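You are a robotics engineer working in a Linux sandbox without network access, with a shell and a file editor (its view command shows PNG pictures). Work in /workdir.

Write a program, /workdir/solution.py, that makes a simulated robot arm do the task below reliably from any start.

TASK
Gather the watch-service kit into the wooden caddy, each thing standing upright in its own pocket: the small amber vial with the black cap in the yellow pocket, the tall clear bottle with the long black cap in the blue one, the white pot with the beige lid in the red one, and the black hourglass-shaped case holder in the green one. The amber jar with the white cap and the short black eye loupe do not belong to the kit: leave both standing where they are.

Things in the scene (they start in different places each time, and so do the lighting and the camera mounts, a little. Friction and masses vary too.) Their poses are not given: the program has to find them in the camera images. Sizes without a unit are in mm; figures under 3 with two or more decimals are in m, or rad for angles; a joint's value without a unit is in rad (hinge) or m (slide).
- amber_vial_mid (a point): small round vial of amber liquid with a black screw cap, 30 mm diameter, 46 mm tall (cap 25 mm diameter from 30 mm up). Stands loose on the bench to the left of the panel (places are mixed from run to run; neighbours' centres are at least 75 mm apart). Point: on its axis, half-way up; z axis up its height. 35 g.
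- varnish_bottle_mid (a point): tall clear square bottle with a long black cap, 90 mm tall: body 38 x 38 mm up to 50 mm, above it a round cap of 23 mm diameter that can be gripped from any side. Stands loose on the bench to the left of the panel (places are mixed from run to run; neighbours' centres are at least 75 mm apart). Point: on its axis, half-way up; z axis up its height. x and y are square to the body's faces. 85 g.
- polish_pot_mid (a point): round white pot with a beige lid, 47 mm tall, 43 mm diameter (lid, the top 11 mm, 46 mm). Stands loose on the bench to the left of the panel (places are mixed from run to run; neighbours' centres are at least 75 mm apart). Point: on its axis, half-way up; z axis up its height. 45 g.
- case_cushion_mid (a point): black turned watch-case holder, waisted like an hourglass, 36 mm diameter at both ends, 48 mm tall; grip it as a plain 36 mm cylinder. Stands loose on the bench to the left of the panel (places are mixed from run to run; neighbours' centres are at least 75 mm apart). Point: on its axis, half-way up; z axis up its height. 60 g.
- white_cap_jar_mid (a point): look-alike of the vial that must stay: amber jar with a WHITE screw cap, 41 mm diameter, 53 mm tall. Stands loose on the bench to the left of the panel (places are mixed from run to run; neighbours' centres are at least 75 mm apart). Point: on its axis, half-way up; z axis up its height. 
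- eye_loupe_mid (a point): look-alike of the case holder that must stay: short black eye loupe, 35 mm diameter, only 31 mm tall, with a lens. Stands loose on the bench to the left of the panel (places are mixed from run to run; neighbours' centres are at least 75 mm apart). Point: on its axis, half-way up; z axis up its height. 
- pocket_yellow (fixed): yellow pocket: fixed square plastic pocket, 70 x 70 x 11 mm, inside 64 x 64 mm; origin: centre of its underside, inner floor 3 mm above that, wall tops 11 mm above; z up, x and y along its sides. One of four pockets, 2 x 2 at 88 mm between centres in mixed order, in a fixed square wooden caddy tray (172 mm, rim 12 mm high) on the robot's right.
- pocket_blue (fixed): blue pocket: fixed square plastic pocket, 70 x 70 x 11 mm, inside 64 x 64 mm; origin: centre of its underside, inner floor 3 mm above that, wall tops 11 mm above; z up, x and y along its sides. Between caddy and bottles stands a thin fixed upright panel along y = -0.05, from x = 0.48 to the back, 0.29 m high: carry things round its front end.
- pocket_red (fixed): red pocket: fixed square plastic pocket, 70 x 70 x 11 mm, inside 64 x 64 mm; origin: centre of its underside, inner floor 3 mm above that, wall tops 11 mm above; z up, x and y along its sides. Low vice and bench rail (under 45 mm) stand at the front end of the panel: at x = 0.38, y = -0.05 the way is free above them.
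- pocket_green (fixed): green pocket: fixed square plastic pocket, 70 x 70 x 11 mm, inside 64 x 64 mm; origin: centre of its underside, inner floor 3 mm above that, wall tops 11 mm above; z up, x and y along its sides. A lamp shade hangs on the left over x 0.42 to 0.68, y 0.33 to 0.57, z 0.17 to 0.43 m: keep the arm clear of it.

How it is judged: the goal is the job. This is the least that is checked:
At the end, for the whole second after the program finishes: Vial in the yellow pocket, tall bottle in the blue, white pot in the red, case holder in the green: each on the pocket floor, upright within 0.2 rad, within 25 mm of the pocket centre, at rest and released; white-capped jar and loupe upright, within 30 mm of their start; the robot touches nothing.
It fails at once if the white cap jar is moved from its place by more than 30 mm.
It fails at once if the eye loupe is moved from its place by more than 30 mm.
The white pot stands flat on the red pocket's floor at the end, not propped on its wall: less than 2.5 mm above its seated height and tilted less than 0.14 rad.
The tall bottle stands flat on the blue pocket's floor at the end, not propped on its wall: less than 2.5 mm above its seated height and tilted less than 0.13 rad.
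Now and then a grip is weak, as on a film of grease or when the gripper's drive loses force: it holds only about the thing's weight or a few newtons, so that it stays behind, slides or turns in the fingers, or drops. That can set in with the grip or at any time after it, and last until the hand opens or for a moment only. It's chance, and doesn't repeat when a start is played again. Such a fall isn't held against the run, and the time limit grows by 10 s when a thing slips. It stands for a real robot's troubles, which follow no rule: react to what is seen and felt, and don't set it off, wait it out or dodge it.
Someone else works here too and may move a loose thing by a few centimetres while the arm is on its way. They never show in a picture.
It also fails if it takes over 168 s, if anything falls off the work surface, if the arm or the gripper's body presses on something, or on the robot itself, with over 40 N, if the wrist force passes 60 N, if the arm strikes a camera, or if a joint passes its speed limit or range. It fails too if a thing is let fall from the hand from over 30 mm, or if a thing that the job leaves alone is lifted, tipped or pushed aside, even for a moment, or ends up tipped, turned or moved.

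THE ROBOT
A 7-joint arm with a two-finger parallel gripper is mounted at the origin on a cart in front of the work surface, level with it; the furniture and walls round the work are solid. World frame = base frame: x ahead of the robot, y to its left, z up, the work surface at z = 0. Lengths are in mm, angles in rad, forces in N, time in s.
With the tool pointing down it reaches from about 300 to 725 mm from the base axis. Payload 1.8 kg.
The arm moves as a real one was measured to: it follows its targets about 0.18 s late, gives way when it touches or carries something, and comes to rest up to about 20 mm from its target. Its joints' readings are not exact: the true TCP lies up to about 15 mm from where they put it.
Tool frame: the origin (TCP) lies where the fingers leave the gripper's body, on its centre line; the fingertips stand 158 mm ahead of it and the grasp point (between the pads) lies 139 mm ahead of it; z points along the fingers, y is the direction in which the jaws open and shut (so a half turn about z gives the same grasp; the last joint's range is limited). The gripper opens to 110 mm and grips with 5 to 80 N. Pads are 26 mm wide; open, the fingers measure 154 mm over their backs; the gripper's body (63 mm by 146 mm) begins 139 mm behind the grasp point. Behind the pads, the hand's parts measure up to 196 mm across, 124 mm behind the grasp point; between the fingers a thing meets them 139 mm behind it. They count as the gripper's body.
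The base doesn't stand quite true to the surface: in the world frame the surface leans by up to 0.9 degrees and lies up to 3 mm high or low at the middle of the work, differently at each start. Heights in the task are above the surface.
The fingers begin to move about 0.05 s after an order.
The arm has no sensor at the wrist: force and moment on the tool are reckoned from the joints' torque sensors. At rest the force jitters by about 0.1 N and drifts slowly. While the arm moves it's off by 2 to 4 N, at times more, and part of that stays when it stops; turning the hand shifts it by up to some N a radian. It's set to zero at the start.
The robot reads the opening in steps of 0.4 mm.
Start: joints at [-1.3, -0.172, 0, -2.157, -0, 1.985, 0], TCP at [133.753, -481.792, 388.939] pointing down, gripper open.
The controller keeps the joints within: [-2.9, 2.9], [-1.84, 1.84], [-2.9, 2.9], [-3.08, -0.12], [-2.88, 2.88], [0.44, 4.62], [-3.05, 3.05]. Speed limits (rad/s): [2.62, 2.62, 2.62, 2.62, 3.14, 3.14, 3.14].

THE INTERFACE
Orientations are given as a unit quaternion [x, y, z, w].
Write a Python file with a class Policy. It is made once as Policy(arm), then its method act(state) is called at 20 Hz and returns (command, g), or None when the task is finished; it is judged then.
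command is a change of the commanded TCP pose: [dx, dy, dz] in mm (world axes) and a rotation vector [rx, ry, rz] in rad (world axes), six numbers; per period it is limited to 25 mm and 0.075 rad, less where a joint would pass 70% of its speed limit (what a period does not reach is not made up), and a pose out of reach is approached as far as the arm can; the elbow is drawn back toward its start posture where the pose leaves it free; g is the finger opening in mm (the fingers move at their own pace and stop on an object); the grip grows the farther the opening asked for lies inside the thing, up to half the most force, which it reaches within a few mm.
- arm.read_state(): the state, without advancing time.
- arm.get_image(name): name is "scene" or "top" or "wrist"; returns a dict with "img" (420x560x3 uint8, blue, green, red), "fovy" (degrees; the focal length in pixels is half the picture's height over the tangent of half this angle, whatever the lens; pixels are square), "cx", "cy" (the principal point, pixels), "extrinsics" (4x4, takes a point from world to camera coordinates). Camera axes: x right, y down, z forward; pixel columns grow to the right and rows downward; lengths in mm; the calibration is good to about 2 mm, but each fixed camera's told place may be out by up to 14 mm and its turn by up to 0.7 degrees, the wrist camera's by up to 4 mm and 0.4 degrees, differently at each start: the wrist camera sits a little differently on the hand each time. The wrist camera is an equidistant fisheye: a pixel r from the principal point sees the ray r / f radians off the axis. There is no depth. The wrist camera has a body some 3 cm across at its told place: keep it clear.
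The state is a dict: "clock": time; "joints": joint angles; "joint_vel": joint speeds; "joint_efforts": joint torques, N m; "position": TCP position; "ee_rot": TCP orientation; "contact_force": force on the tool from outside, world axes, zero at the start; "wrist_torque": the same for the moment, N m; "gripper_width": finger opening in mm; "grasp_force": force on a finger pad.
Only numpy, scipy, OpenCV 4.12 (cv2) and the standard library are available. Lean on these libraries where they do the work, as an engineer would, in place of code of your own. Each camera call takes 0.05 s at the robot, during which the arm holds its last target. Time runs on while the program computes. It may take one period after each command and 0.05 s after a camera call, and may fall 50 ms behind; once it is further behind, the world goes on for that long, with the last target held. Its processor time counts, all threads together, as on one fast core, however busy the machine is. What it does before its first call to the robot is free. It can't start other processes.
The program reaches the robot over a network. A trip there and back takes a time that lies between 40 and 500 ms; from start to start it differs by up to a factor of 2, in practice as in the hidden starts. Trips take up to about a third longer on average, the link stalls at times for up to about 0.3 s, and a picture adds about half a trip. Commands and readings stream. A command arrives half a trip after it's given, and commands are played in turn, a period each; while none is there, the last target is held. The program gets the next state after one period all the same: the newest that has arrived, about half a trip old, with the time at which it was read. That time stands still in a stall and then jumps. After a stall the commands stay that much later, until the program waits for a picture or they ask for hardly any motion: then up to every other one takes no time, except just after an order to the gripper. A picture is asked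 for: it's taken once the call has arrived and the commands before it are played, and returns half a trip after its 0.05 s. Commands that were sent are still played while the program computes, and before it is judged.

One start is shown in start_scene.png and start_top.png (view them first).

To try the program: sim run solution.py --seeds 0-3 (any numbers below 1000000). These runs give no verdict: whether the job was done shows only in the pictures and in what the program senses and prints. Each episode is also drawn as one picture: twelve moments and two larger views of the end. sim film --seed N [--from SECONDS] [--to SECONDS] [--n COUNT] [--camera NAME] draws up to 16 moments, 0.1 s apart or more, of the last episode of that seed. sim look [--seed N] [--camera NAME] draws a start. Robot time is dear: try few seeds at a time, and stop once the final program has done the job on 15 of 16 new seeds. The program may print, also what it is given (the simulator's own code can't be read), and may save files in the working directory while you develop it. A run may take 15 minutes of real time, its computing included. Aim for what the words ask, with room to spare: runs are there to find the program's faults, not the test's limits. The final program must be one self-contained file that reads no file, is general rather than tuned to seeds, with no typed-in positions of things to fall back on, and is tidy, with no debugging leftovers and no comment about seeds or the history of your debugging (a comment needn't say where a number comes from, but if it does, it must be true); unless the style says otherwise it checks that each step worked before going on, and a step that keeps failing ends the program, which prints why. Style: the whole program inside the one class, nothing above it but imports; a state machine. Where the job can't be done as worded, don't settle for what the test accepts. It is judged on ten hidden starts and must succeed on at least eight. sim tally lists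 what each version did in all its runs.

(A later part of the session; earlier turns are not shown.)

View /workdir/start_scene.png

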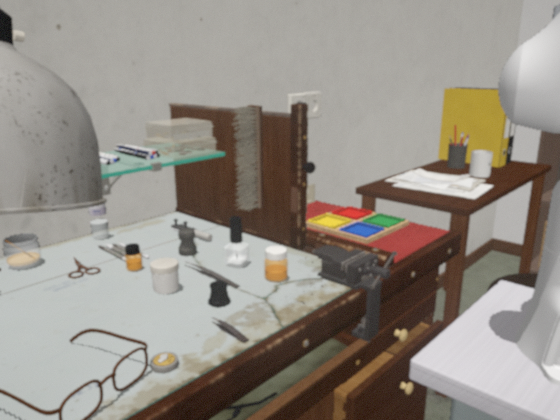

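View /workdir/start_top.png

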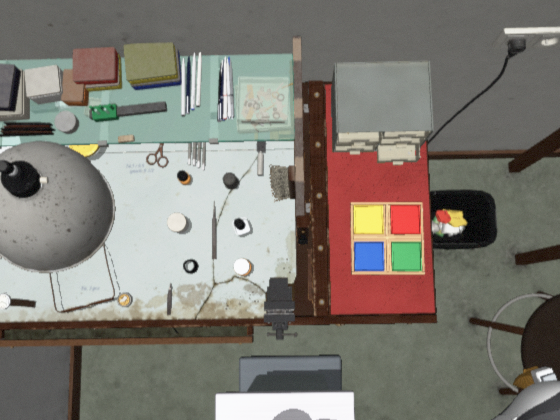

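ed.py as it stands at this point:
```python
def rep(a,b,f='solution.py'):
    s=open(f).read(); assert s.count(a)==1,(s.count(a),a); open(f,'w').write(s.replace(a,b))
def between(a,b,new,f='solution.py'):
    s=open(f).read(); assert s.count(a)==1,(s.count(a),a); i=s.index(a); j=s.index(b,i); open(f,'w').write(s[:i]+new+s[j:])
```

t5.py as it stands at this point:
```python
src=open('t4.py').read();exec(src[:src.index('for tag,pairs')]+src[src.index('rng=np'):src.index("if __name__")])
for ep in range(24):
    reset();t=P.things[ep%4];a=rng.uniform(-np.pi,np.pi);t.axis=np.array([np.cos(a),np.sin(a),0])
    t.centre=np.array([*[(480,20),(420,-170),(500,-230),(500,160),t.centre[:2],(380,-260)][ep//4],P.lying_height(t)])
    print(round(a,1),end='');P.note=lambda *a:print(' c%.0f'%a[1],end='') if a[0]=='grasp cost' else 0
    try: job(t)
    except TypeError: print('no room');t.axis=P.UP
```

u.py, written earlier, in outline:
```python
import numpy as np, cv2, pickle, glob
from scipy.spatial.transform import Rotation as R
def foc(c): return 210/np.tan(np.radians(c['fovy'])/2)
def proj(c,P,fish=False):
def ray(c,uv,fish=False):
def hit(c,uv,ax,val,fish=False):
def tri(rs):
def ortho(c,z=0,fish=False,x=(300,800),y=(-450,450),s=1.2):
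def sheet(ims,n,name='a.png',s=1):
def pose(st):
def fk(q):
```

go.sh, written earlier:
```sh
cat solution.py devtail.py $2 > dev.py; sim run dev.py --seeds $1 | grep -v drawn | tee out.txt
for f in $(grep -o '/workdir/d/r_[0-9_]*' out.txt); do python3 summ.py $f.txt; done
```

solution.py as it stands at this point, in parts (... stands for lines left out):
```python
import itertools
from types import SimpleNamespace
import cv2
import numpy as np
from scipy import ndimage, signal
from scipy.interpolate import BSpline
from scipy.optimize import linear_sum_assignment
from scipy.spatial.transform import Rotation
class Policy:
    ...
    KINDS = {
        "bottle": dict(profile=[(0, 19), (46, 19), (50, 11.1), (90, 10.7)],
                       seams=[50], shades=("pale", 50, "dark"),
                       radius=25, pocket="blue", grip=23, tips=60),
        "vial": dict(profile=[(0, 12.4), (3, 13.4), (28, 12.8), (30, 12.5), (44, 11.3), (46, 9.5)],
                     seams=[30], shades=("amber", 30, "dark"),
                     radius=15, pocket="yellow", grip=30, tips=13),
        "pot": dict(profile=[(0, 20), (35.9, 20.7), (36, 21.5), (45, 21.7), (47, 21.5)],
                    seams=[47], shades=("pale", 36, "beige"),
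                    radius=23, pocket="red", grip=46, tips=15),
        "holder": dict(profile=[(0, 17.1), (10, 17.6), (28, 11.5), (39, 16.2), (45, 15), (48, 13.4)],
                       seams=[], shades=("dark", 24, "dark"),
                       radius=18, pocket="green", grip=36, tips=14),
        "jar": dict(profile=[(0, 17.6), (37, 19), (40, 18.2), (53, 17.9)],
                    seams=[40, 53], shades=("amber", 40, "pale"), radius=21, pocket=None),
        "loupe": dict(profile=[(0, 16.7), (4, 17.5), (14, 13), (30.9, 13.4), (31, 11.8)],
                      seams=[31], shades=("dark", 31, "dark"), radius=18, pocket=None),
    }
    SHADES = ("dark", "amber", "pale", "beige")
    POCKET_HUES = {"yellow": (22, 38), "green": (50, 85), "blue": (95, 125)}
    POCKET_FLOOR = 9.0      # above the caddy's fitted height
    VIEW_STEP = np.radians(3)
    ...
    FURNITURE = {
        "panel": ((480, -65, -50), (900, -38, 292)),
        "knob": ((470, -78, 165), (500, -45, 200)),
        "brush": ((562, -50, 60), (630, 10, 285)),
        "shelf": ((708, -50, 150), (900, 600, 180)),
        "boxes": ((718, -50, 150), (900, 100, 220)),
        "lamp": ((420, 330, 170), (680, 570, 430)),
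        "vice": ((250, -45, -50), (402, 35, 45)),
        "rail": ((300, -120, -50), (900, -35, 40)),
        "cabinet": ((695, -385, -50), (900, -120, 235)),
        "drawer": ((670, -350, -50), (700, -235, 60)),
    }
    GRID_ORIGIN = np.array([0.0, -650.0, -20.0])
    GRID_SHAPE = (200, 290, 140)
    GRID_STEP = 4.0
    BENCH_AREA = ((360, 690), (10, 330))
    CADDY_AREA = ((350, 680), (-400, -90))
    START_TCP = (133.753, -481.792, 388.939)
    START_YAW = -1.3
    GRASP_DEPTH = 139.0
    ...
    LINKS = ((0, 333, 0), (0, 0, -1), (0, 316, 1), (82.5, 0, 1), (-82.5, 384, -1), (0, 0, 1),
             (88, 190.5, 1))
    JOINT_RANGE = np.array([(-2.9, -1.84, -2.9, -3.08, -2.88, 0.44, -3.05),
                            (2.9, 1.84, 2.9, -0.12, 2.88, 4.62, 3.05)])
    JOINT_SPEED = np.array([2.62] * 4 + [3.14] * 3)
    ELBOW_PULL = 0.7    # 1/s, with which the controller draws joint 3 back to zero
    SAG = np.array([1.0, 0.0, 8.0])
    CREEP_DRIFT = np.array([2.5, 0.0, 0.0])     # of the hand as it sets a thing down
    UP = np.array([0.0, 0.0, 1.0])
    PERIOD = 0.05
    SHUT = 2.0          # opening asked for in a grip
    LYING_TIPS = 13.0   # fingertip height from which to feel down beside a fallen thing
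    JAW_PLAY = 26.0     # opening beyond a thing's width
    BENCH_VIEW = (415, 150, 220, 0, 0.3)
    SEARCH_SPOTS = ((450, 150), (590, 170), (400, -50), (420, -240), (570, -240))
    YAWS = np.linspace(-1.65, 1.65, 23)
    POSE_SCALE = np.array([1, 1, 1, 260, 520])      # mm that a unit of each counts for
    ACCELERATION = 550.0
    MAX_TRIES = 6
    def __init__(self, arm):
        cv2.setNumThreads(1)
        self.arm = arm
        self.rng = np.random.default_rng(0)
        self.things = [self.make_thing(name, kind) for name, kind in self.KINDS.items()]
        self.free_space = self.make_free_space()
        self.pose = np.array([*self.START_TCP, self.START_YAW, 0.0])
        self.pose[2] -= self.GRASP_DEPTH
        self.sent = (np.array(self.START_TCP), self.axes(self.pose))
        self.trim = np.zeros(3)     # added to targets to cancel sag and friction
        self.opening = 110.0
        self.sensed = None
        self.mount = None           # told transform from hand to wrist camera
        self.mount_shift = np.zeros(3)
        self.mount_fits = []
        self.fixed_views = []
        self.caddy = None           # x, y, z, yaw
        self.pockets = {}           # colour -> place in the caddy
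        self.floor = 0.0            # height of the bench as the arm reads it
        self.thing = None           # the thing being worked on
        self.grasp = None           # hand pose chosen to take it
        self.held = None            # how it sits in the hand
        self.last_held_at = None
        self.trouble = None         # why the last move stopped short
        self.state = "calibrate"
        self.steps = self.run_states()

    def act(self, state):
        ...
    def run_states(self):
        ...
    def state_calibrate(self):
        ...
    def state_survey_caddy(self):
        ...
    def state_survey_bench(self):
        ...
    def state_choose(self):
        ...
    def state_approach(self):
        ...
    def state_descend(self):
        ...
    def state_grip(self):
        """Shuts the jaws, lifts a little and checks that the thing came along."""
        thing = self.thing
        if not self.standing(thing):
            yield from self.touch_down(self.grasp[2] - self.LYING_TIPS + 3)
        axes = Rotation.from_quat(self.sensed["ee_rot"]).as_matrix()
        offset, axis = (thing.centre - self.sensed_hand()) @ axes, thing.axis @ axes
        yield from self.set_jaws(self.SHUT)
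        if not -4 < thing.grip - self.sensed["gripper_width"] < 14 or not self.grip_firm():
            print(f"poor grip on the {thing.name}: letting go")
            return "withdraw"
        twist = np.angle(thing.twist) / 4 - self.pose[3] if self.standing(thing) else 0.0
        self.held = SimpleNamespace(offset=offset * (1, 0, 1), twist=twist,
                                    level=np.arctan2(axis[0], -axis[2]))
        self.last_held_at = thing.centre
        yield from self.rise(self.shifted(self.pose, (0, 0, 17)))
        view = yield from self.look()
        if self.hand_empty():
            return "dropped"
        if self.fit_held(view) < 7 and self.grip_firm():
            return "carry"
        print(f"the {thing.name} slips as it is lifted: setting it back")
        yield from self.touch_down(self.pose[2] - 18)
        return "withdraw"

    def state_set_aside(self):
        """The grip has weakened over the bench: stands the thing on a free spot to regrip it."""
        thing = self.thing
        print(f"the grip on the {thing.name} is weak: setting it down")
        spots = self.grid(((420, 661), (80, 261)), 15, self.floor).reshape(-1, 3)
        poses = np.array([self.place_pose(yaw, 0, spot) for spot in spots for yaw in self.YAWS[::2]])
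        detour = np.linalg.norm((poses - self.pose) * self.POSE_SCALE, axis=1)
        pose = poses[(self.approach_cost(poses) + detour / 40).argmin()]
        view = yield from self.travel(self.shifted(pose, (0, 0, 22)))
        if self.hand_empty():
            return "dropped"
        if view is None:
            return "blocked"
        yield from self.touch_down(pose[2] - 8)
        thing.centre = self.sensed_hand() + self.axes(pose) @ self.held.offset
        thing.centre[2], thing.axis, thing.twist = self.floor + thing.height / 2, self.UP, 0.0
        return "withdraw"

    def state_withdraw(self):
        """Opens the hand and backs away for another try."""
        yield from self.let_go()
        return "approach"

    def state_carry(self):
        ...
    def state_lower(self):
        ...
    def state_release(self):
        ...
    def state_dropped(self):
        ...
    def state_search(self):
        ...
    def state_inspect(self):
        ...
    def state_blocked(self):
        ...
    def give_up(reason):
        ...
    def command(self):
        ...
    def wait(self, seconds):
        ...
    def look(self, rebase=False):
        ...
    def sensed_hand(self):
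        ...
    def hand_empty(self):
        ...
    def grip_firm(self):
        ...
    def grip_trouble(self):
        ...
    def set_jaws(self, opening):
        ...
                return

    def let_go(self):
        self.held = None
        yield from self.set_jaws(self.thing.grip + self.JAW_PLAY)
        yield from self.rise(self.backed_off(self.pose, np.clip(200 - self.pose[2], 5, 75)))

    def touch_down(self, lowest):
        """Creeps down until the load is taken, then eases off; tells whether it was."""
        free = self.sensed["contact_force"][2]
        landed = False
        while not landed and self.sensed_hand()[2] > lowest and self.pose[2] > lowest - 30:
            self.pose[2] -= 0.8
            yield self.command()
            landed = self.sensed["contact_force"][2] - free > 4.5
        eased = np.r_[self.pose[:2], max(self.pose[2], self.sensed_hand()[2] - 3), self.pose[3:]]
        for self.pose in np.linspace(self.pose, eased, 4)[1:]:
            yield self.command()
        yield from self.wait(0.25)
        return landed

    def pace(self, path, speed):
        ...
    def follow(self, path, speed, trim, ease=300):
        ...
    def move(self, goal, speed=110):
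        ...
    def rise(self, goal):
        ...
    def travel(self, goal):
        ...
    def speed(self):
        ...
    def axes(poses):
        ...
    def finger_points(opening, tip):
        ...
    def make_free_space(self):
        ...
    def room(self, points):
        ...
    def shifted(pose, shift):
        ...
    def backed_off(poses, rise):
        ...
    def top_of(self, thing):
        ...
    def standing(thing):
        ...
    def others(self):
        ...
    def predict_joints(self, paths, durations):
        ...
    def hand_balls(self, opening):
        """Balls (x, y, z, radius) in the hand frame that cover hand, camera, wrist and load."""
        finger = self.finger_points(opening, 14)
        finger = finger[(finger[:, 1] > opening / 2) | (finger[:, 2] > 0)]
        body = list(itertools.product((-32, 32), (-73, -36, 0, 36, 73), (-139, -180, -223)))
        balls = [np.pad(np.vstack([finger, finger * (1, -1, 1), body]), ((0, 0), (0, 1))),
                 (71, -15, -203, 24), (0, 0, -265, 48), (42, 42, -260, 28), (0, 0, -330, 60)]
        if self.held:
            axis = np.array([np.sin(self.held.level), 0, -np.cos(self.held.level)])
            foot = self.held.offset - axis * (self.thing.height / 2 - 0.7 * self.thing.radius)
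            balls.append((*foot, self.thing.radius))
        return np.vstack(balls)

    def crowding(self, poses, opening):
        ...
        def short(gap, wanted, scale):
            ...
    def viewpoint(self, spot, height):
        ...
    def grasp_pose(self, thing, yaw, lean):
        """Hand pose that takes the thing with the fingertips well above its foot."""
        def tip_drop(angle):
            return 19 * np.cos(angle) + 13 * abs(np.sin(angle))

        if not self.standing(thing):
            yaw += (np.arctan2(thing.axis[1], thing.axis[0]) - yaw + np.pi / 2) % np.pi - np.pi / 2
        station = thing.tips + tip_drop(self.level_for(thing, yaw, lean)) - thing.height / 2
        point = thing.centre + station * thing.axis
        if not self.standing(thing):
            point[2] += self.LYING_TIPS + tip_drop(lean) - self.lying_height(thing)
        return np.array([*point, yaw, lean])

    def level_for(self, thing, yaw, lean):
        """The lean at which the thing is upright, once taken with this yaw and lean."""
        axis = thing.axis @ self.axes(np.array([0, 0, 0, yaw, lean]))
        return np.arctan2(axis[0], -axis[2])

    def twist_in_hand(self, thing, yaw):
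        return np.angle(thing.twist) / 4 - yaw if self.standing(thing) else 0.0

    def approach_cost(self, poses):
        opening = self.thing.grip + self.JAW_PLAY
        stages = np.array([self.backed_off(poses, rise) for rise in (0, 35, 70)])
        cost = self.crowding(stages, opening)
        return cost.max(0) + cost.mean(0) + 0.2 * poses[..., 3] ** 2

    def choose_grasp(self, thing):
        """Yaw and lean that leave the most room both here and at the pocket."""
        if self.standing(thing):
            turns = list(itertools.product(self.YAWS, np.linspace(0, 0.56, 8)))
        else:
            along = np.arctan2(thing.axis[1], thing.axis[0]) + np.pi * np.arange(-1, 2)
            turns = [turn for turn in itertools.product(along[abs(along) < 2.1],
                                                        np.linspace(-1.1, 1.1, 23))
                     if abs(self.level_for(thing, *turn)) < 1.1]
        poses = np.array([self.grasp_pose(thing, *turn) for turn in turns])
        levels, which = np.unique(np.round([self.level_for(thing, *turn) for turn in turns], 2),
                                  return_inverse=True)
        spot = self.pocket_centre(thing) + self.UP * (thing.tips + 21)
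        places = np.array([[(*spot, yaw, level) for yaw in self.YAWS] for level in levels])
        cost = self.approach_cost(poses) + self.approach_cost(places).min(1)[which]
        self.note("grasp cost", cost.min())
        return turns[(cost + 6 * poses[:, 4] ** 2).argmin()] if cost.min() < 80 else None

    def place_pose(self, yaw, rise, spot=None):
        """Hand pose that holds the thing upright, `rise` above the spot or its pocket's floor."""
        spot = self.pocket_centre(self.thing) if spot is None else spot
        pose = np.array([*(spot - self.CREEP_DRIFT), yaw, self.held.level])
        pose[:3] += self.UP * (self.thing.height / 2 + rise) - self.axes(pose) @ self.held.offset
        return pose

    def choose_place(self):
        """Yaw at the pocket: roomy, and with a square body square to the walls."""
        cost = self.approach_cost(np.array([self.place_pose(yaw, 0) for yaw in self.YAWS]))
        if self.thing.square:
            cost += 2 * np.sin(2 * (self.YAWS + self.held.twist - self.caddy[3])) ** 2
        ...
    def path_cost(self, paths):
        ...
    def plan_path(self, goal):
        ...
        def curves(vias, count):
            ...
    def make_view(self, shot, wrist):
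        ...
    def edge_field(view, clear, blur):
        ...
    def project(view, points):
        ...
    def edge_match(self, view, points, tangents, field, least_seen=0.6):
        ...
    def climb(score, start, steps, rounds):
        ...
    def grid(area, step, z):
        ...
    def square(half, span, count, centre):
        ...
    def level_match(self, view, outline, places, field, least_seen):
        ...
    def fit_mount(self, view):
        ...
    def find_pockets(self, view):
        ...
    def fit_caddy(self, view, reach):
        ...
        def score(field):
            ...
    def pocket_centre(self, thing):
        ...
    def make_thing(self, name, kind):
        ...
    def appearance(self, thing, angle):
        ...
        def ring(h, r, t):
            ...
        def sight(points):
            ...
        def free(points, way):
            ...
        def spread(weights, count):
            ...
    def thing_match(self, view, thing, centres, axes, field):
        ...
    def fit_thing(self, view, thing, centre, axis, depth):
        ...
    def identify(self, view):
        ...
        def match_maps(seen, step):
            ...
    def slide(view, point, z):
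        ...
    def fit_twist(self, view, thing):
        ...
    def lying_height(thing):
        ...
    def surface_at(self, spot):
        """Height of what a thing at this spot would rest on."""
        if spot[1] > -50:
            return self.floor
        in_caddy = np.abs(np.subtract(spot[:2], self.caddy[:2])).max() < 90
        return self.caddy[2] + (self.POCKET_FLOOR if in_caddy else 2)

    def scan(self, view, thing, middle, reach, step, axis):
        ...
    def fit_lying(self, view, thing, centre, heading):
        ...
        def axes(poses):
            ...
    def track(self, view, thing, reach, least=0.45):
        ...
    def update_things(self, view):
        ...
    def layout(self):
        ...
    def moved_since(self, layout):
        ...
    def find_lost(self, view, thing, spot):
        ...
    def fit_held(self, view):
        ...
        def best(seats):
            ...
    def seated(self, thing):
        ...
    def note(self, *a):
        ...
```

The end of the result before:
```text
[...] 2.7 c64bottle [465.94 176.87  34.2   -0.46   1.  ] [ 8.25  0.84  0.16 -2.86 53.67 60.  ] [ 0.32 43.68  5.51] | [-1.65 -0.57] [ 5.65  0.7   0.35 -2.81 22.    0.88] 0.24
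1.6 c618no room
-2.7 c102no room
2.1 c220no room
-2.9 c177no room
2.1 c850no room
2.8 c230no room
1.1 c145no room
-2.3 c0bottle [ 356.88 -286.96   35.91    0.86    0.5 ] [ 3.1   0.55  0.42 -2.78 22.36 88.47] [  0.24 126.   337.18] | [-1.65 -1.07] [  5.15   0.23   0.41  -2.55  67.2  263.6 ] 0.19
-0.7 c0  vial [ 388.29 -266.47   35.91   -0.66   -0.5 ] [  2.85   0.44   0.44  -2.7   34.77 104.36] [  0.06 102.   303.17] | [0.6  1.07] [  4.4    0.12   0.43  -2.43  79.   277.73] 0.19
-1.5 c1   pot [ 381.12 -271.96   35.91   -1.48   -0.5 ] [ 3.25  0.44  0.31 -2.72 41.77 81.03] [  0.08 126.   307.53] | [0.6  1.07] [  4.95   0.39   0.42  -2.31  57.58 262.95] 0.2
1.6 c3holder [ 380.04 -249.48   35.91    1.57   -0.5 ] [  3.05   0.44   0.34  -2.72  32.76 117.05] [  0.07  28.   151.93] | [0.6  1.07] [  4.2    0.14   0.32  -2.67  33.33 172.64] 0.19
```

```bash
cd /workdir; python3 - <<'E'
from ed import *
between("    def choose_grasp","    def place_pose",'''    def choose_grasp(self, thing):
        """Yaw and lean that leave the most room both here and at the pocket, or None.

        A fallen thing is taken at a slant, so that a quarter turn stands it up. Where
        there is no room for that, it is taken as it allows, to be laid in the open first.
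        """
        if self.standing(thing):
            turns = list(itertools.product(self.YAWS, np.linspace(0, 0.56, 8)))
        else:
            along = np.arctan2(thing.axis[1], thing.axis[0]) + np.pi * np.arange(-1, 2)
            turns = list(itertools.product(along[abs(along) < 2], np.linspace(-1, 1, 21)))
        poses = np.array([self.grasp_pose(thing, *turn) for turn in turns])
        levels, which = np.unique(np.round([self.level_for(thing, *turn) for turn in turns], 2),
                                  return_inverse=True)
        spot = self.pocket_centre(thing) + self.UP * (thing.tips + 21)
        places = np.array([[(*spot, yaw, level) for yaw in self.YAWS] for level in levels])
        here = self.approach_cost(poses) + 6 * poses[:, 4] ** 2
        there = np.where(abs(levels) < 1, self.approach_cost(places).min(1), np.inf)
        cost = here + (there + 20 * np.maximum(abs(levels) - 0.56, 0) ** 2)[which]
        self.needs_room = not self.standing(thing) and cost.min() > here.min() + 18
        cost = here if self.needs_room else cost
        self.note("grasp cost", cost.min(), self.needs_room)
        return turns[cost.argmin()] if cost.min() < 45 else None

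''')
rep('''            return "carry"
        print(f"the {thing.name} slips''','''            return "lay_in_open" if self.needs_room else "carry"
        print(f"the {thing.name} slips''')
rep("        self.held = None            # how","        self.needs_room = False     # it has fallen where it cannot be stood up\n        self.held = None            # how")
between("        pose = poses[(self.approach_cost(poses) + detour","    def state_withdraw",'''        return (yield from self.put_down(poses[(self.approach_cost(poses) + detour / 40).argmin()]))

    def state_lay_in_open(self):
        """Lays a fallen thing crosswise in front of the caddy, where the hand can lean freely."""
        spot = (max(self.caddy[0] - 150, 375), self.caddy[1],
                self.caddy[2] + 4 + self.lying_height(self.thing))
        poses = np.array([(*spot, yaw, self.pose[4]) for yaw in (-1.45, 1.45)])
        poses[:, :3] -= self.axes(poses) @ self.held.offset
        top_leftward = (self.axes(poses) @ self.held_axis())[:, 1]
        return (yield from self.put_down(poses[(self.approach_cost(poses) + top_leftward).argmin()]))

''')
rep('''    def touch_down(''','''    def put_down(self, pose):
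        """Sets the load down with the hand at `pose`, to be taken again; gives the next state."""
        view = yield from self.travel(self.shifted(pose, (0, 0, 22)))
        if self.hand_empty():
            return "dropped"
        if view is None:
            return "blocked"
        yield from self.touch_down(pose[2] - 10)
        axes = self.axes(pose)
        self.thing.centre = np.r_[self.sensed_hand()[:2], pose[2]] + axes @ self.held.offset
        axis = axes @ self.held_axis()
        self.thing.axis, self.thing.twist = self.UP if axis[2] > 0.7 else axis, 0.0
        return "withdraw"

    def touch_down(''')
rep('''            axis = np.array([np.sin(self.held.level), 0, -np.cos(self.held.level)])
            foot = self.held.offset - axis * (self.thing.height / 2 - 0.7 * self.thing.radius)
''','''            to_foot = self.thing.height / 2 - 0.7 * self.thing.radius
            foot = self.held.offset - to_foot * self.held_axis()
''')
between("    def twist_in_hand","    def approach_cost",'''    def held_axis(self):
        return np.array([np.sin(self.held.level), 0, -np.cos(self.held.level)])

''')
rep("        station = thing.tips + tip_drop(self.level_for(thing, yaw, lean)) - thing.height / 2","        level = np.clip(self.level_for(thing, yaw, lean), -1, 1)\n        station = thing.tips + tip_drop(level) - thing.height / 2")
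rep("(self.POCKET_FLOOR if in_caddy else 2)","(self.POCKET_FLOOR if in_caddy else 4)")
rep('''        spot = (max(self.caddy[0] - 150, 375), self.caddy[1],
                self.caddy[2] + 4 + self.lying_height(self.thing))
        poses = np.array([(*spot, yaw,''','''        spot = (max(self.caddy[0] - 150, 375), self.caddy[1])
        height = self.surface_at(spot) + self.lying_height(self.thing)
        poses = np.array([(*spot, height, yaw,''')
E
cat > inj.py <<'E'

Dev=Policy
class Policy(Dev):
    "test wrapper: lets the load go once per thing, for the first two things, somewhere along the carry"
    dropped=();n=0
    def act(s,st):
        r=Dev.act(s,st)
        if r and s.state=='carry' and s.thing.name not in s.dropped and len(s.dropped)<2:
            y=np.random.default_rng(int(abs(s.mount_fits[0]).sum()*100)+len(s.dropped)).uniform(-180,60)
            if s.pose[1]<y: s.dropped+=(s.thing.name,);s.n=6;print('INJECT',s.thing.name,round(st['clock'],1),s.pose)
        if r and s.n: s.n-=1;return r[0],s.thing.grip+4
        return r
E
OMP_NUM_THREADS=1 python3 t5.py | cut -c1-62; bash go.sh 6-8 inj.py
```

```text
-1.5 c20bottle [482.8  -16.1   35.91  -1.49   0.5 ] [ 2.5   0.
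0.9 c29  vial [488.01  29.84  35.56   0.89  -0.8 ] [ 3.25  0.4
0.9 c29   pot [488.64  31.25  35.56   0.92  -0.8 ] [ 3.6   0.4
-1.8 c15holder [477.33   9.12  35.91   1.33  -0.5 ] [ 2.55  0.
-1.0 c5bottle [ 440.28 -201.17   35.91   -0.99   -0.7 ] [  3.1
-1.4 c5  vial [ 422.67 -182.4    35.56   -1.36   -0.8 ] [  3.3
2.9 c19   pot [ 407.6  -167.23   33.2    -0.22    0.1 ] [ 2.  
-0.9 c7holder [ 428.07 -179.79   35.56   -0.88   -0.8 ] [ 3.25
1.6 c0bottle [ 497.55 -193.88   32.     -1.5     0.  ] [  2.7 
0.2 c0  vial [ 511.02 -227.95   32.      0.18    0.  ] [  2.2 
1.1 c0   pot [ 506.01 -218.81   32.      1.08    0.  ] [ 2.45 
-1.8 c5holder [ 497.35 -242.41   35.56   -1.78   -0.8 ] [ 3.65
-0.2 c7bottle [535.38 152.31  34.2   -0.21   0.2 ] [ 1.4   0.4
0.4 c25  vial [510.48 163.95  33.2    0.36  -0.1 ] [ 1.6   0.4
-2.8 c28   pot [488.14 155.44  34.99   0.37  -0.3 ] [ 1.85  0.
-0.1 c12holder [511.11 158.53  32.    -0.13   0.  ] [ 1.4   0.
-0.4 c16bottle [478.76 201.55  36.02  -0.36  -0.6 ] [ 2.35  0.
-1.6 c0  vial [553.84  93.45  32.     1.57   0.  ] [ 2.25  0.4
3.0 c77no room
-1.4 c88no room
-2.1 c14bottle [ 360.98 -292.91   34.2     1.05    1.  ] [  3.
0.8 c0  vial [ 387.84 -251.99   32.      0.8     0.  ] [  2.3 
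0.4 c5   pot [ 392.67 -254.83   35.91    0.39   -0.7 ] [  2.95
1.2 c0holder [ 383.89 -249.49   32.      1.22    0.  ] [ 2.5  
seed 6: ran (58.32 s, 5.01 s of it while the program computed)
  peaks (forces smoothed over 0.04 s; joint_speed as a share of its limit): {'wrist_N': 3.98, 'joint_speed': 0.45}
  printed:
    /workdir/d/r_1799218659_1821
    INJECT vial 16.9 [ 414.79 -129.06  107.6     0.64    0.23]
    the vial slipped out of the hand
    the hand is pushed or off its path: backing up
    INJECT holder 52.6 [486.7   42.09 115.97  -0.46   0.25]
    the holder slipped out of the hand
    the hand is pushed or off its path: backing up
    giving up: there is no room to take hold of the holder
    cali surv surv |7 appr desc grip carr drop sear appr desc grip carr lowe rele |42 appr desc grip carr drop sear appr
seed 7: ran (64.52 s, 7.58 s of it while the program computed)
  peaks (forces smoothed over 0.04 s; joint_speed as a share of its limit): {'wrist_N': 6.97, 'joint_speed': 0.42}
  printed:
    /workdir/d/r_1799218659_1822
    INJECT pot 15.2 [401.56  33.38 111.81   0.4    0.14]
    the pot slipped out of the hand
    the hand is pushed or off its path: backing up
    INJECT vial 47.0 [414.05 -73.86 130.74  -0.24   0.22]
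    the vial slipped out of the hand
    the hand is pushed or off its path: backing up
    giving up: cannot find the vial
    cali surv surv |7 appr desc grip carr drop sear appr desc grip carr lowe rele |37 appr desc grip carr drop sear
seed 8: ran (21.96 s, 2.53 s of it while the program computed)
  peaks (forces smoothed over 0.04 s; joint_speed as a share of its limit): {'wrist_N': 2.06, 'joint_speed': 0.29}; upsets: ['amber_vial was moved 16 mm at 10.4 s']
  printed:
    /workdir/d/r_1799218659_1825
    INJECT holder 16.3 [ 413.79 -160.04  110.95   -0.04   -0.01]
    the holder slipped out of the hand
    the hand is pushed or off its path: backing up
    giving up: there is no room to take hold of the holder
    cali surv surv |7 appr desc grip carr drop sear appr
3 run
1821.txt
  touch [('v', 'F', 380, -268, 22), ('v', 'T', 2, 1, 8)]
  seat [('v', -122, -69), ('v', 9, 7), ('h', 31, 336)]
  heldq [0.68, 0.62, 0.66, 0.62, 0.59, 0.7]
  room [87, 23, 68, 27, 35, 36, 31, 24, 20, 20] q3max 0.6
  q {'vial': [0.97, 0.93, 0.89, 0.79, 0.76, 0.76, 0.67], 'holder': [0.96, 1.0, 0.97]}
   21.04 lost [(array([489.91, -97.45,  37.17]), array([0., 0., 1.]), np.float32(0.19241337)), (array([ 378.16, -278.13,   20.17]), array([-0.04,  1.  ,  0.  ]), np.float32(0.65335846)), (array([ 378.31,
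   56.59 lost [(array([371.41, -42.41,  51.58]), array([0., 0., 1.]), np.float32(0.36803254)), (array([534.29,  37.92,  11.58]), array([0.91, 0.41, 0.  ]), np.float32(0.9058577)), (array([534.29,  37.92,
1822.txt
  touch [('p', 'T', 5, -2, -2)]
  seat [('p', -207, 247), ('p', 3, -2)]
  heldq [0.81, 0.75, 0.78, 0.87, 0.85, 0.75]
  room [68, 25, 36, 25, 44, 40, 6, 30, 34, 30, 75, 85, 84, 30, 72] q3max 0.46
  q {'pot': [0.98, 0.96, 0.85, 0.97, 0.94, 0.81, 0.99], 'vial': [1.01, 0.94, 0.91]}
   18.84 lost [(array([411.93,  51.86,  21.12]), array([0., 0., 1.]), np.float32(0.8907563)), (array([412.32,  45.78,  38.62]), array([0.06, 1.  , 0.  ]), np.float32(0.5198428)), (array([435.48, 132.13, 
   50.58 lost [(array([460.16, -91.88,  31.25]), array([0., 0., 1.]), np.float32(0.26335418)), (array([415.91, -51.56,  -0.75]), array([ 0.96, -0.28, -0.  ]), np.float32(0.36115316)), (array([415.92, -49
   52.77 lost [(array([374.25, -12.69,  49.25]), array([0., 0., 1.]), np.float32(0.26206145)), (array([417.77, -54.55,  14.25]), array([1.  , 0.02, 0.  ]), np.float32(0.41143528)), (array([417.91, -54.58
   55.17 lost [(array([504.52, -72.21,   7.25]), array([0., 0., 1.]), np.float32(0.20093733)), (array([ 318.02, -331.01,   21.25]), array([0.02, 1.  , 0.  ]), np.float32(0.49268878)), (array([ 510.52, -1
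   57.52 lost [(array([ 471.22, -224.92,   45.25]), array([0., 0., 1.]), np.float32(0.17109545)), (array([510.69, -97.71,  18.25]), array([-1.  , -0.02, -0.  ]), np.float32(0.3875949)), (array([481.48, -
   60.68 lost [(array([395.78, 176.48,  45.62]), array([0., 0., 1.]), np.float32(0.31063256)), (array([299.99, 308.02,  23.62]), array([0.22, 0.98, 0.  ]), np.float32(0.27705145)), (array([304.29, 302.66
   62.93 lost [(array([667.72,  63.75,  47.62]), array([0., 0., 1.]), np.float32(0.2668514)), (array([487.15, 231.76,  24.62]), array([ 0.5 , -0.87, -0.  ]), np.float32(0.14830522)), (array([461.63, 218.
1825.txt
  touch []
  seat [('h', -5, 67)]
  heldq [0.71]
  room [77, 30, 49, 19, 33] q3max 0.44
  q {'holder': [0.93, 0.93, 0.93]}
   20.18 lost [(array([ 475.24, -135.74,    1.17]), array([0., 0., 1.]), np.float32(0.43066448)), (array([ 467.61, -137.58,   -3.83]), array([1., 0., 0.]), np.float32(0.65928286)), (array([ 467.61, -137.
```

```bash
cd /workdir; python3 -c "
from u import *
ims=[]
for t in ('1821','1822','1825'):
  rec,log=load(t);k=[i for i,r in enumerate(rec) if r['state']=='search'];print(t,k)
  if t=='1821': k=[k[0]]+list(range(k[0]+3,k[0]+9))+k[1:]
  ims+=[rec[i]['shot']['img'] for i in k[:8 if t=='1821' else 3]]
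sheet(ims,3)
"; sed -n '/^21\./,/^42\./p' d/r_*1821.txt | grep -vE "track [bphjl]|pace"|cut -c1-190
```

View /workdir/a.png

```text
1821 [10, 24]
1822 [10, 24, 25, 26, 27, 28, 29]
1825 [10]
21.04 pic 10 pose [ 354.08 -154.33  150.      0.      0.  ] err [2.14 4.39 3.52] F [-6.25 -1.73 -0.07] q [-0.37 -0.41 -0.04 -2.64  0.    2.22 -0.43]
21.04 lost [(array([489.91, -97.45,  37.17]), array([0., 0., 1.]), np.float32(0.19241337)), (array([ 378.16, -278.13,   20.17]), array([-0.04,  1.  ,  0.  ]), np.float32(0.65335846)), (array
21.04 seated vial [-121.76  -68.91   10.  ]
21.04 == state_approach vial 89.96 0.00
21.04 grasp cost 12.19 False
21.04 path [ 375.28 -225.29  116.17    1.61   -0.6 ] room 36.01 crowd 0.00 zmax 157.55 cpu 0.18
24.58 pic 11 pose [ 375.28 -225.29  116.17    1.61   -0.6 ] err [-3.6   1.46  3.02] F [-4.57 -9.9   1.83] q [-0.35 -0.27  0.11 -2.73 -0.87  2.41 -1.19]
24.58 track vial [ 381.2  -279.44   12.17] 0.79 -4.00
25.96 pic 12 pose [ 378.36 -246.59   70.23    1.65   -0.6 ] err [-4.18  2.62 -2.11] F [-5.66 -8.83  2.71] q [-0.44 -0.12  0.11 -2.72 -1.11  2.54 -1.04]
25.96 track vial [ 380.21 -279.64   10.23] 0.76 -5.00
25.96 == state_descend vial 55.94 0.00
27.22 pic 13 pose [ 378.95 -264.79   34.33    1.63   -0.6 ] err [ 0.4  -0.57  1.08] F [-5.59 -9.58  3.44] q [-0.46  0.03  0.06 -2.65 -1.25  2.57 -0.91]
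27.22 track vial [ 379.21 -278.02   11.31] 0.76 -2.00
27.22 == state_grip vial 55.94 0.00
28.92 touch False vial [ 379.73 -268.33   21.92] [-6.57 -8.88  3.33]
30.57 pic 14 pose [ 379.35 -265.36   36.85    1.63   -0.6 ] err [ 5.6  -0.56 -1.79] F [-5.42 -8.74  1.99] q [-0.42  0.03  0.02 -2.65 -1.28  2.58 -0.87]
30.57 held [-1.59 13.01  0.97] (array([-0.96, 14.66,  0.97]), np.float32(0.6166164), np.float64(1.7667952336776742))
30.57 == state_carry vial 25.70 40.00
30.57 path [ 490.57 -222.85   76.25    0.75    0.97] room 31.23 crowd 5.28 zmax 94.84 cpu 0.49
35.98 pic 15 pose [ 490.57 -222.85   76.25    0.75    0.97] err [-2.82  1.88 -2.04] F [-5.23 -2.5  -1.92] q [-0.9   0.31  0.03 -2.28  1.16  2.06 -2.48]
35.98 caddy True [ 542.79 -253.07  -11.     -0.03]
35.98 held [-0.96 14.66  0.97] (array([-1.59, 15.83,  0.97]), np.float32(0.65565705), np.float64(1.321610744616241))
37.07 pic 16 pose [ 488.87 -215.93   49.26    0.75    0.97] err [-1.43  5.12  3.41] F [-5.02 -2.54 -2.78] q [-0.94  0.37  0.08 -2.28  1.18  2.08 -2.53]
37.07 caddy True [ 547.43 -251.54  -21.58   -0.03]
37.07 held [-1.59 15.83  0.97] (array([-1.59, 15.83,  0.97]), np.float32(0.61671704), np.float64(0.0))
38.05 pic 17 pose [ 493.24 -214.66   38.67    0.75    0.97] err [-1.75  1.4   1.79] F [-3.77 -3.05 -2.08] q [-0.97  0.41  0.12 -2.26  1.18  2.11 -2.54]
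38.05 caddy True [ 547.24 -251.4   -20.92   -0.03]
38.05 held [-1.59 15.83  0.97] (array([-1.59, 15.83,  0.97]), np.float32(0.5899901), np.float64(0.0))
38.05 == state_lower vial 25.70 14.40
39.92 touch True vial [1.74 0.53 8.03] [-7.24 -2.75 -0.39]
39.92 == state_release vial 23.81 40.00
41.79 pic 18 pose [ 461.5  -241.19  101.25    0.75    0.97] err [ 6.9  -9.88 -1.84] F [-4.56 -2.2  -1.91] q [-1.12  0.28  0.17 -2.27  1.08  2.03 -2.48]
41.79 caddy True [ 539.92 -254.32   -9.67   -0.02]
41.79 track vial [ 500.74 -207.4    24.08] 0.67 13.00
41.79 seated vial [ 9.34  6.85 14.65]
41.79 == state_choose vial 55.94 0.00
41.79 == state_approach holder 55.94 0.00
41.79 grasp cost 0.39 False
41.79 path [530.53  95.87 133.58  -0.45   0.24] room 23.77 crowd 0.33 zmax 171.36 cpu 0.17
47.12 pic 19 pose [530.53  95.87 133.58  -0.45   0.24] err [-3.31 -1.13 -1.25] F [-4.4  -1.59 -2.15] q [-0.37 -0.08  0.6  -2.43 -0.16  2.53  0.79]
48.42 pic 20 pose [537.7   92.37  89.36  -0.45   0.24] err [-4.01 -1.03  0.18] F [-4.95  1.46  0.56] q [-0.2   0.04  0.42 -2.41 -0.31  2.6   0.9 ]
48.42 == state_descend holder 61.99 0.00
49.90 pic 21 pose [548.87  87.59  38.55  -0.45   0.24] err [-0.12 -0.35  1.73] F [-5.09  0.24 -1.76] q [-0.04  0.19  0.22 -2.38 -0.43  2.7   0.99]
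49.90 == state_grip holder 61.99 0.00
51.66 pic 22 pose [548.75  87.24  57.28  -0.45   0.24] err [ 8.95  4.01 -0.21] F [-4.58  0.25 -1.11] q [ 0.08  0.16  0.12 -2.38 -0.38  2.71  0.98]
51.66 held [-4.26 11.88  0.22] (array([-5.76, 11.88,  0.22]), np.float32(0.701612), np.float64(1.5))
51.66 == state_carry holder 28.35 39.89
51.66 path [ 495.53 -297.39   74.18    0.      0.22] room 20.40 crowd 0.46 zmax 133.05 cpu 0.17
53.22 == state_dropped holder 7.18 0.00
53.88 pic 23 pose [424.09 -64.62 133.04  -0.34   0.24] err [ 4.52 -4.84  2.33] F [-4.97 -0.79 -0.15] q [ 0.02 -0.43 -0.17 -2.8  -0.25  2.6   0.4 ]
53.88 == state_search holder 1.89 0.00
53.88 path [392.61   2.23 150.     0.     0.  ] room 20.40 crowd 0.14 zmax 161.77 cpu 0.18
56.59 pic 24 pose [392.61   2.23 150.     0.     0.  ] err [-2.01 -3.5   1.62] F [-6.28  0.15  2.13] q [ 0.1  -0.4  -0.09 -2.64 -0.06  2.23  0.06]
56.59 lost [(array([371.41, -42.41,  51.58]), array([0., 0., 1.]), np.float32(0.36803254)), (array([534.29,  37.92,  11.58]), array([0.91, 0.41, 0.  ]), np.float32(0.9058577)), (array([534.2
56.59 seated holder [ 30.8  335.6   19.25]
56.59 == state_approach holder 89.96 0.00
56.59 grasp cost 95.20 True
```

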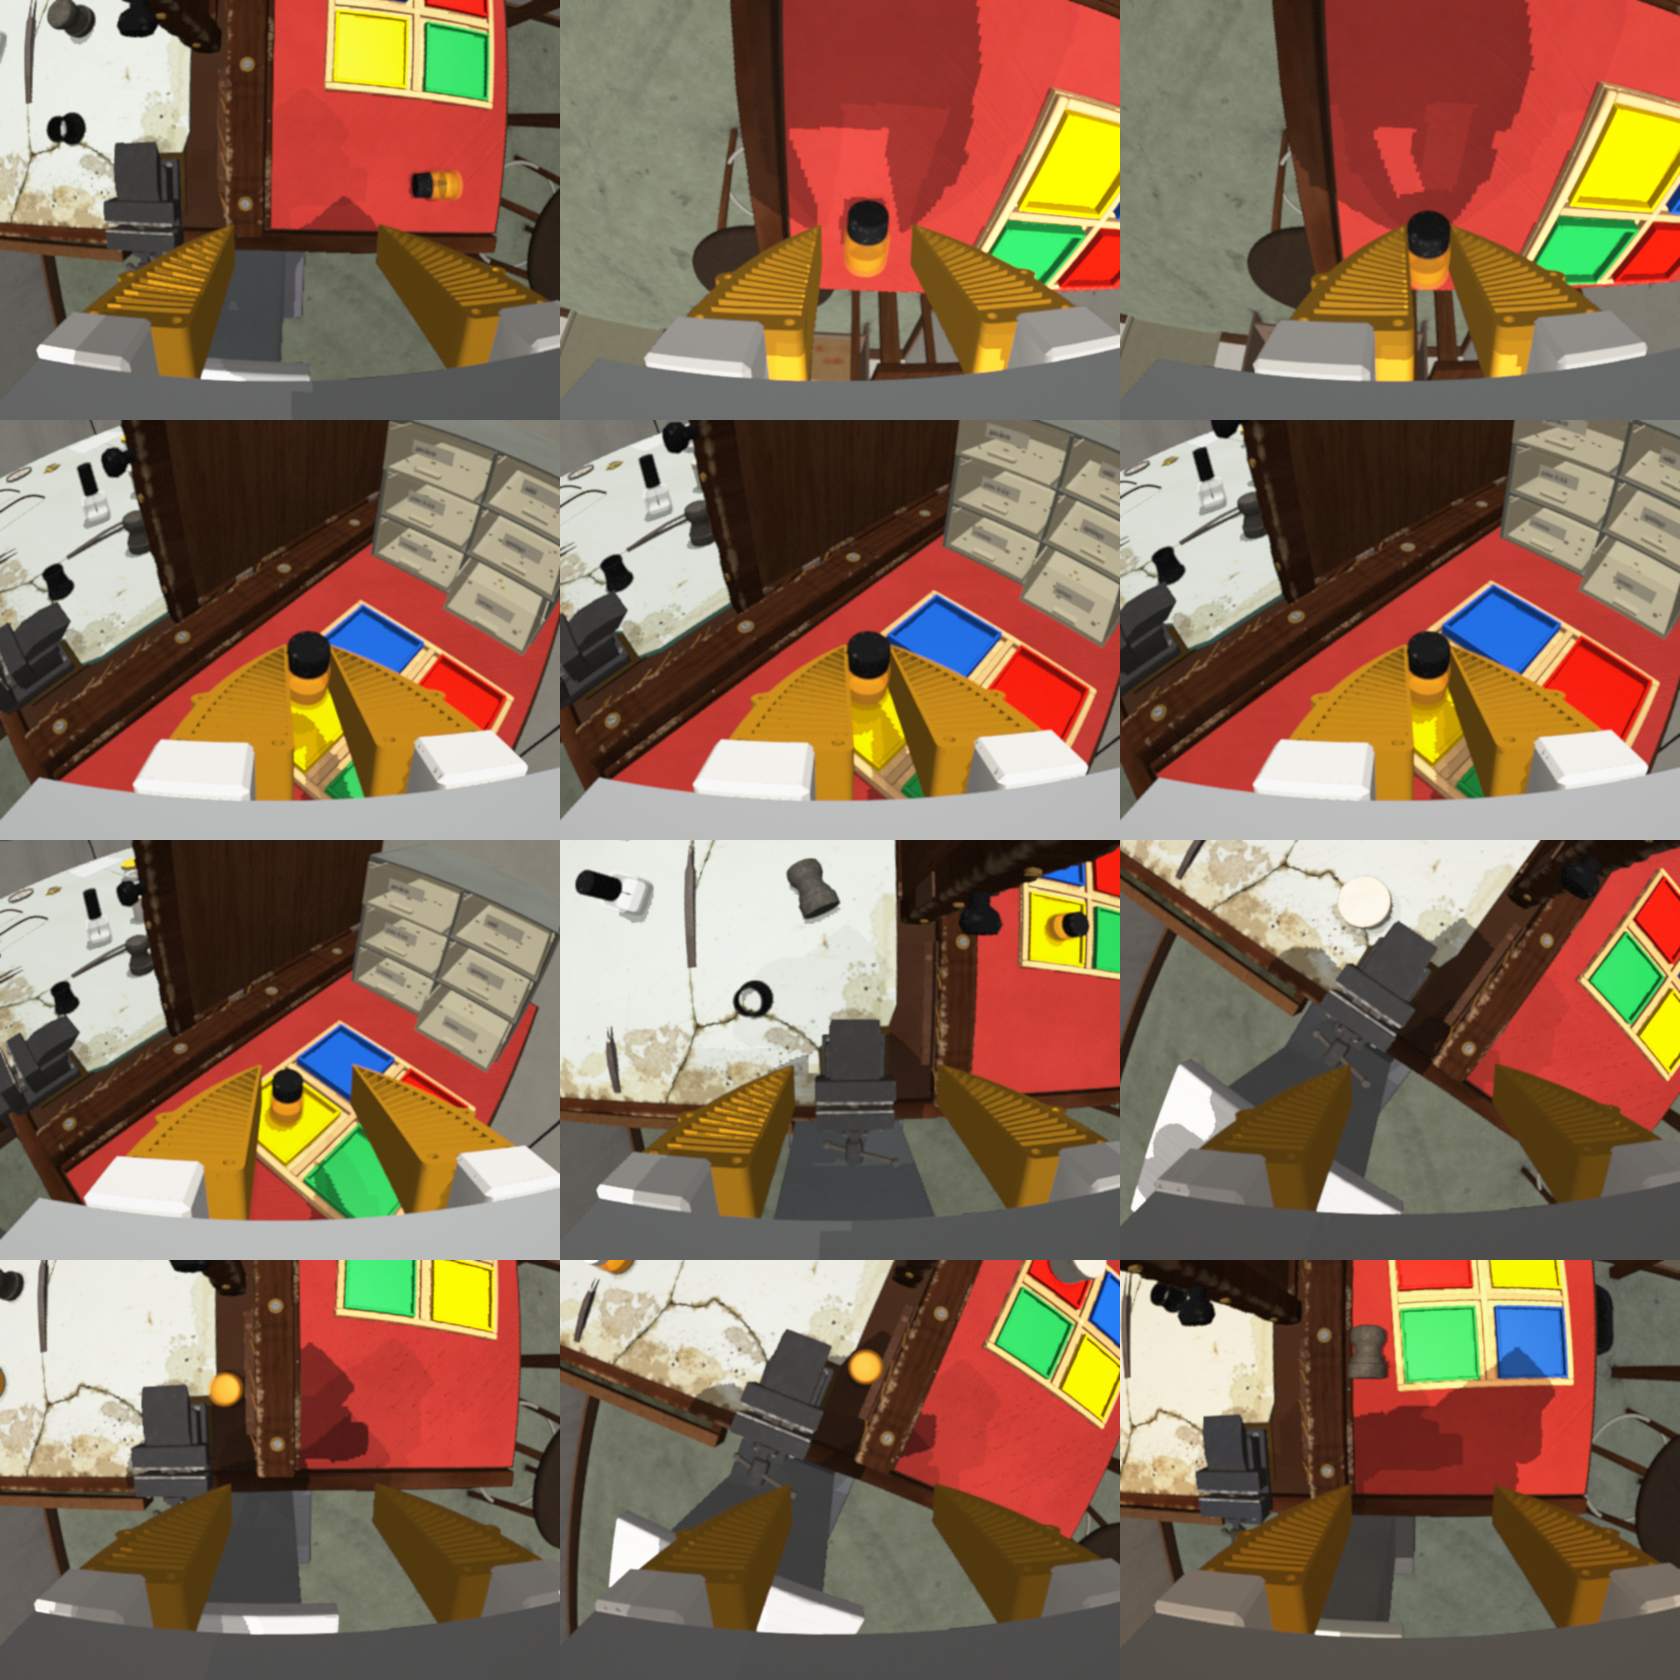

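```bash
cd /workdir; python3 - <<'E'
from u import *
rec,log=load('1821');W=lambda i:rec[i]['shot']
def t(n,l):
  P=tri([ray(W(i),(u,v),1) for i,u,v in l]);print(n,P,[np.round(proj(W(i),P,1)-(u,v)) for i,u,v in l])
t('bolt',[(10,247,64),(15,183,216),(18,180,208),(24,403,102)])
t('bolt0',[(10,245,204),(15,60,306),(18,78,285)])
t('post foot',[(15,180,199),(18,180,193),(24,338,83)])
print(rec[10]['caddy'],rec[10]['floor'])
for uv in [(222,150),(272,150)]: print('rail',hit(W(10),uv,2,15,1))
for uv in [(268,180),(319,180),(256,235),(336,235)]: print('vice',hit(W(24),uv,2,35,1))
for tag in ('1361','1604','1607','1606','1610','1821','1822','1825'):
  rec,log=load(tag);cv2.imwrite('d/o%s.png'%tag,ortho(rec[3]['shot'],20+rec[4]['caddy'][2]+6,1,(400,700),(-250,0),1.5))
sheet([cv2.imread(f) for f in glob.glob('d/o*.png')],4)
E
```

View /workdir/a.png

```text
bolt [ 479.581 -100.084   21.788] [array([-0.,  5.]), array([ 5., -2.]), array([ 6., -4.]), array([-3.,  7.])]
bolt0 [352.036 -99.45   19.604] [array([0., 3.]), array([6., 0.]), array([-3., -2.])]
post foot [502.985 -46.988 -15.356] [array([ 2., -1.]), array([-0., -0.]), array([-1.,  2.])]
[ 544.053 -260.402   -2.833   -0.033] 0.5833333333333339
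rail [404.671 -77.172  15.   ]
rail [ 405.109 -123.825   15.   ]
vice [415.336  22.118  35.   ]
vice [414.873 -22.448  35.   ]
vice [365.521  33.792  35.   ]
vice [364.313 -38.769  35.   ]
```

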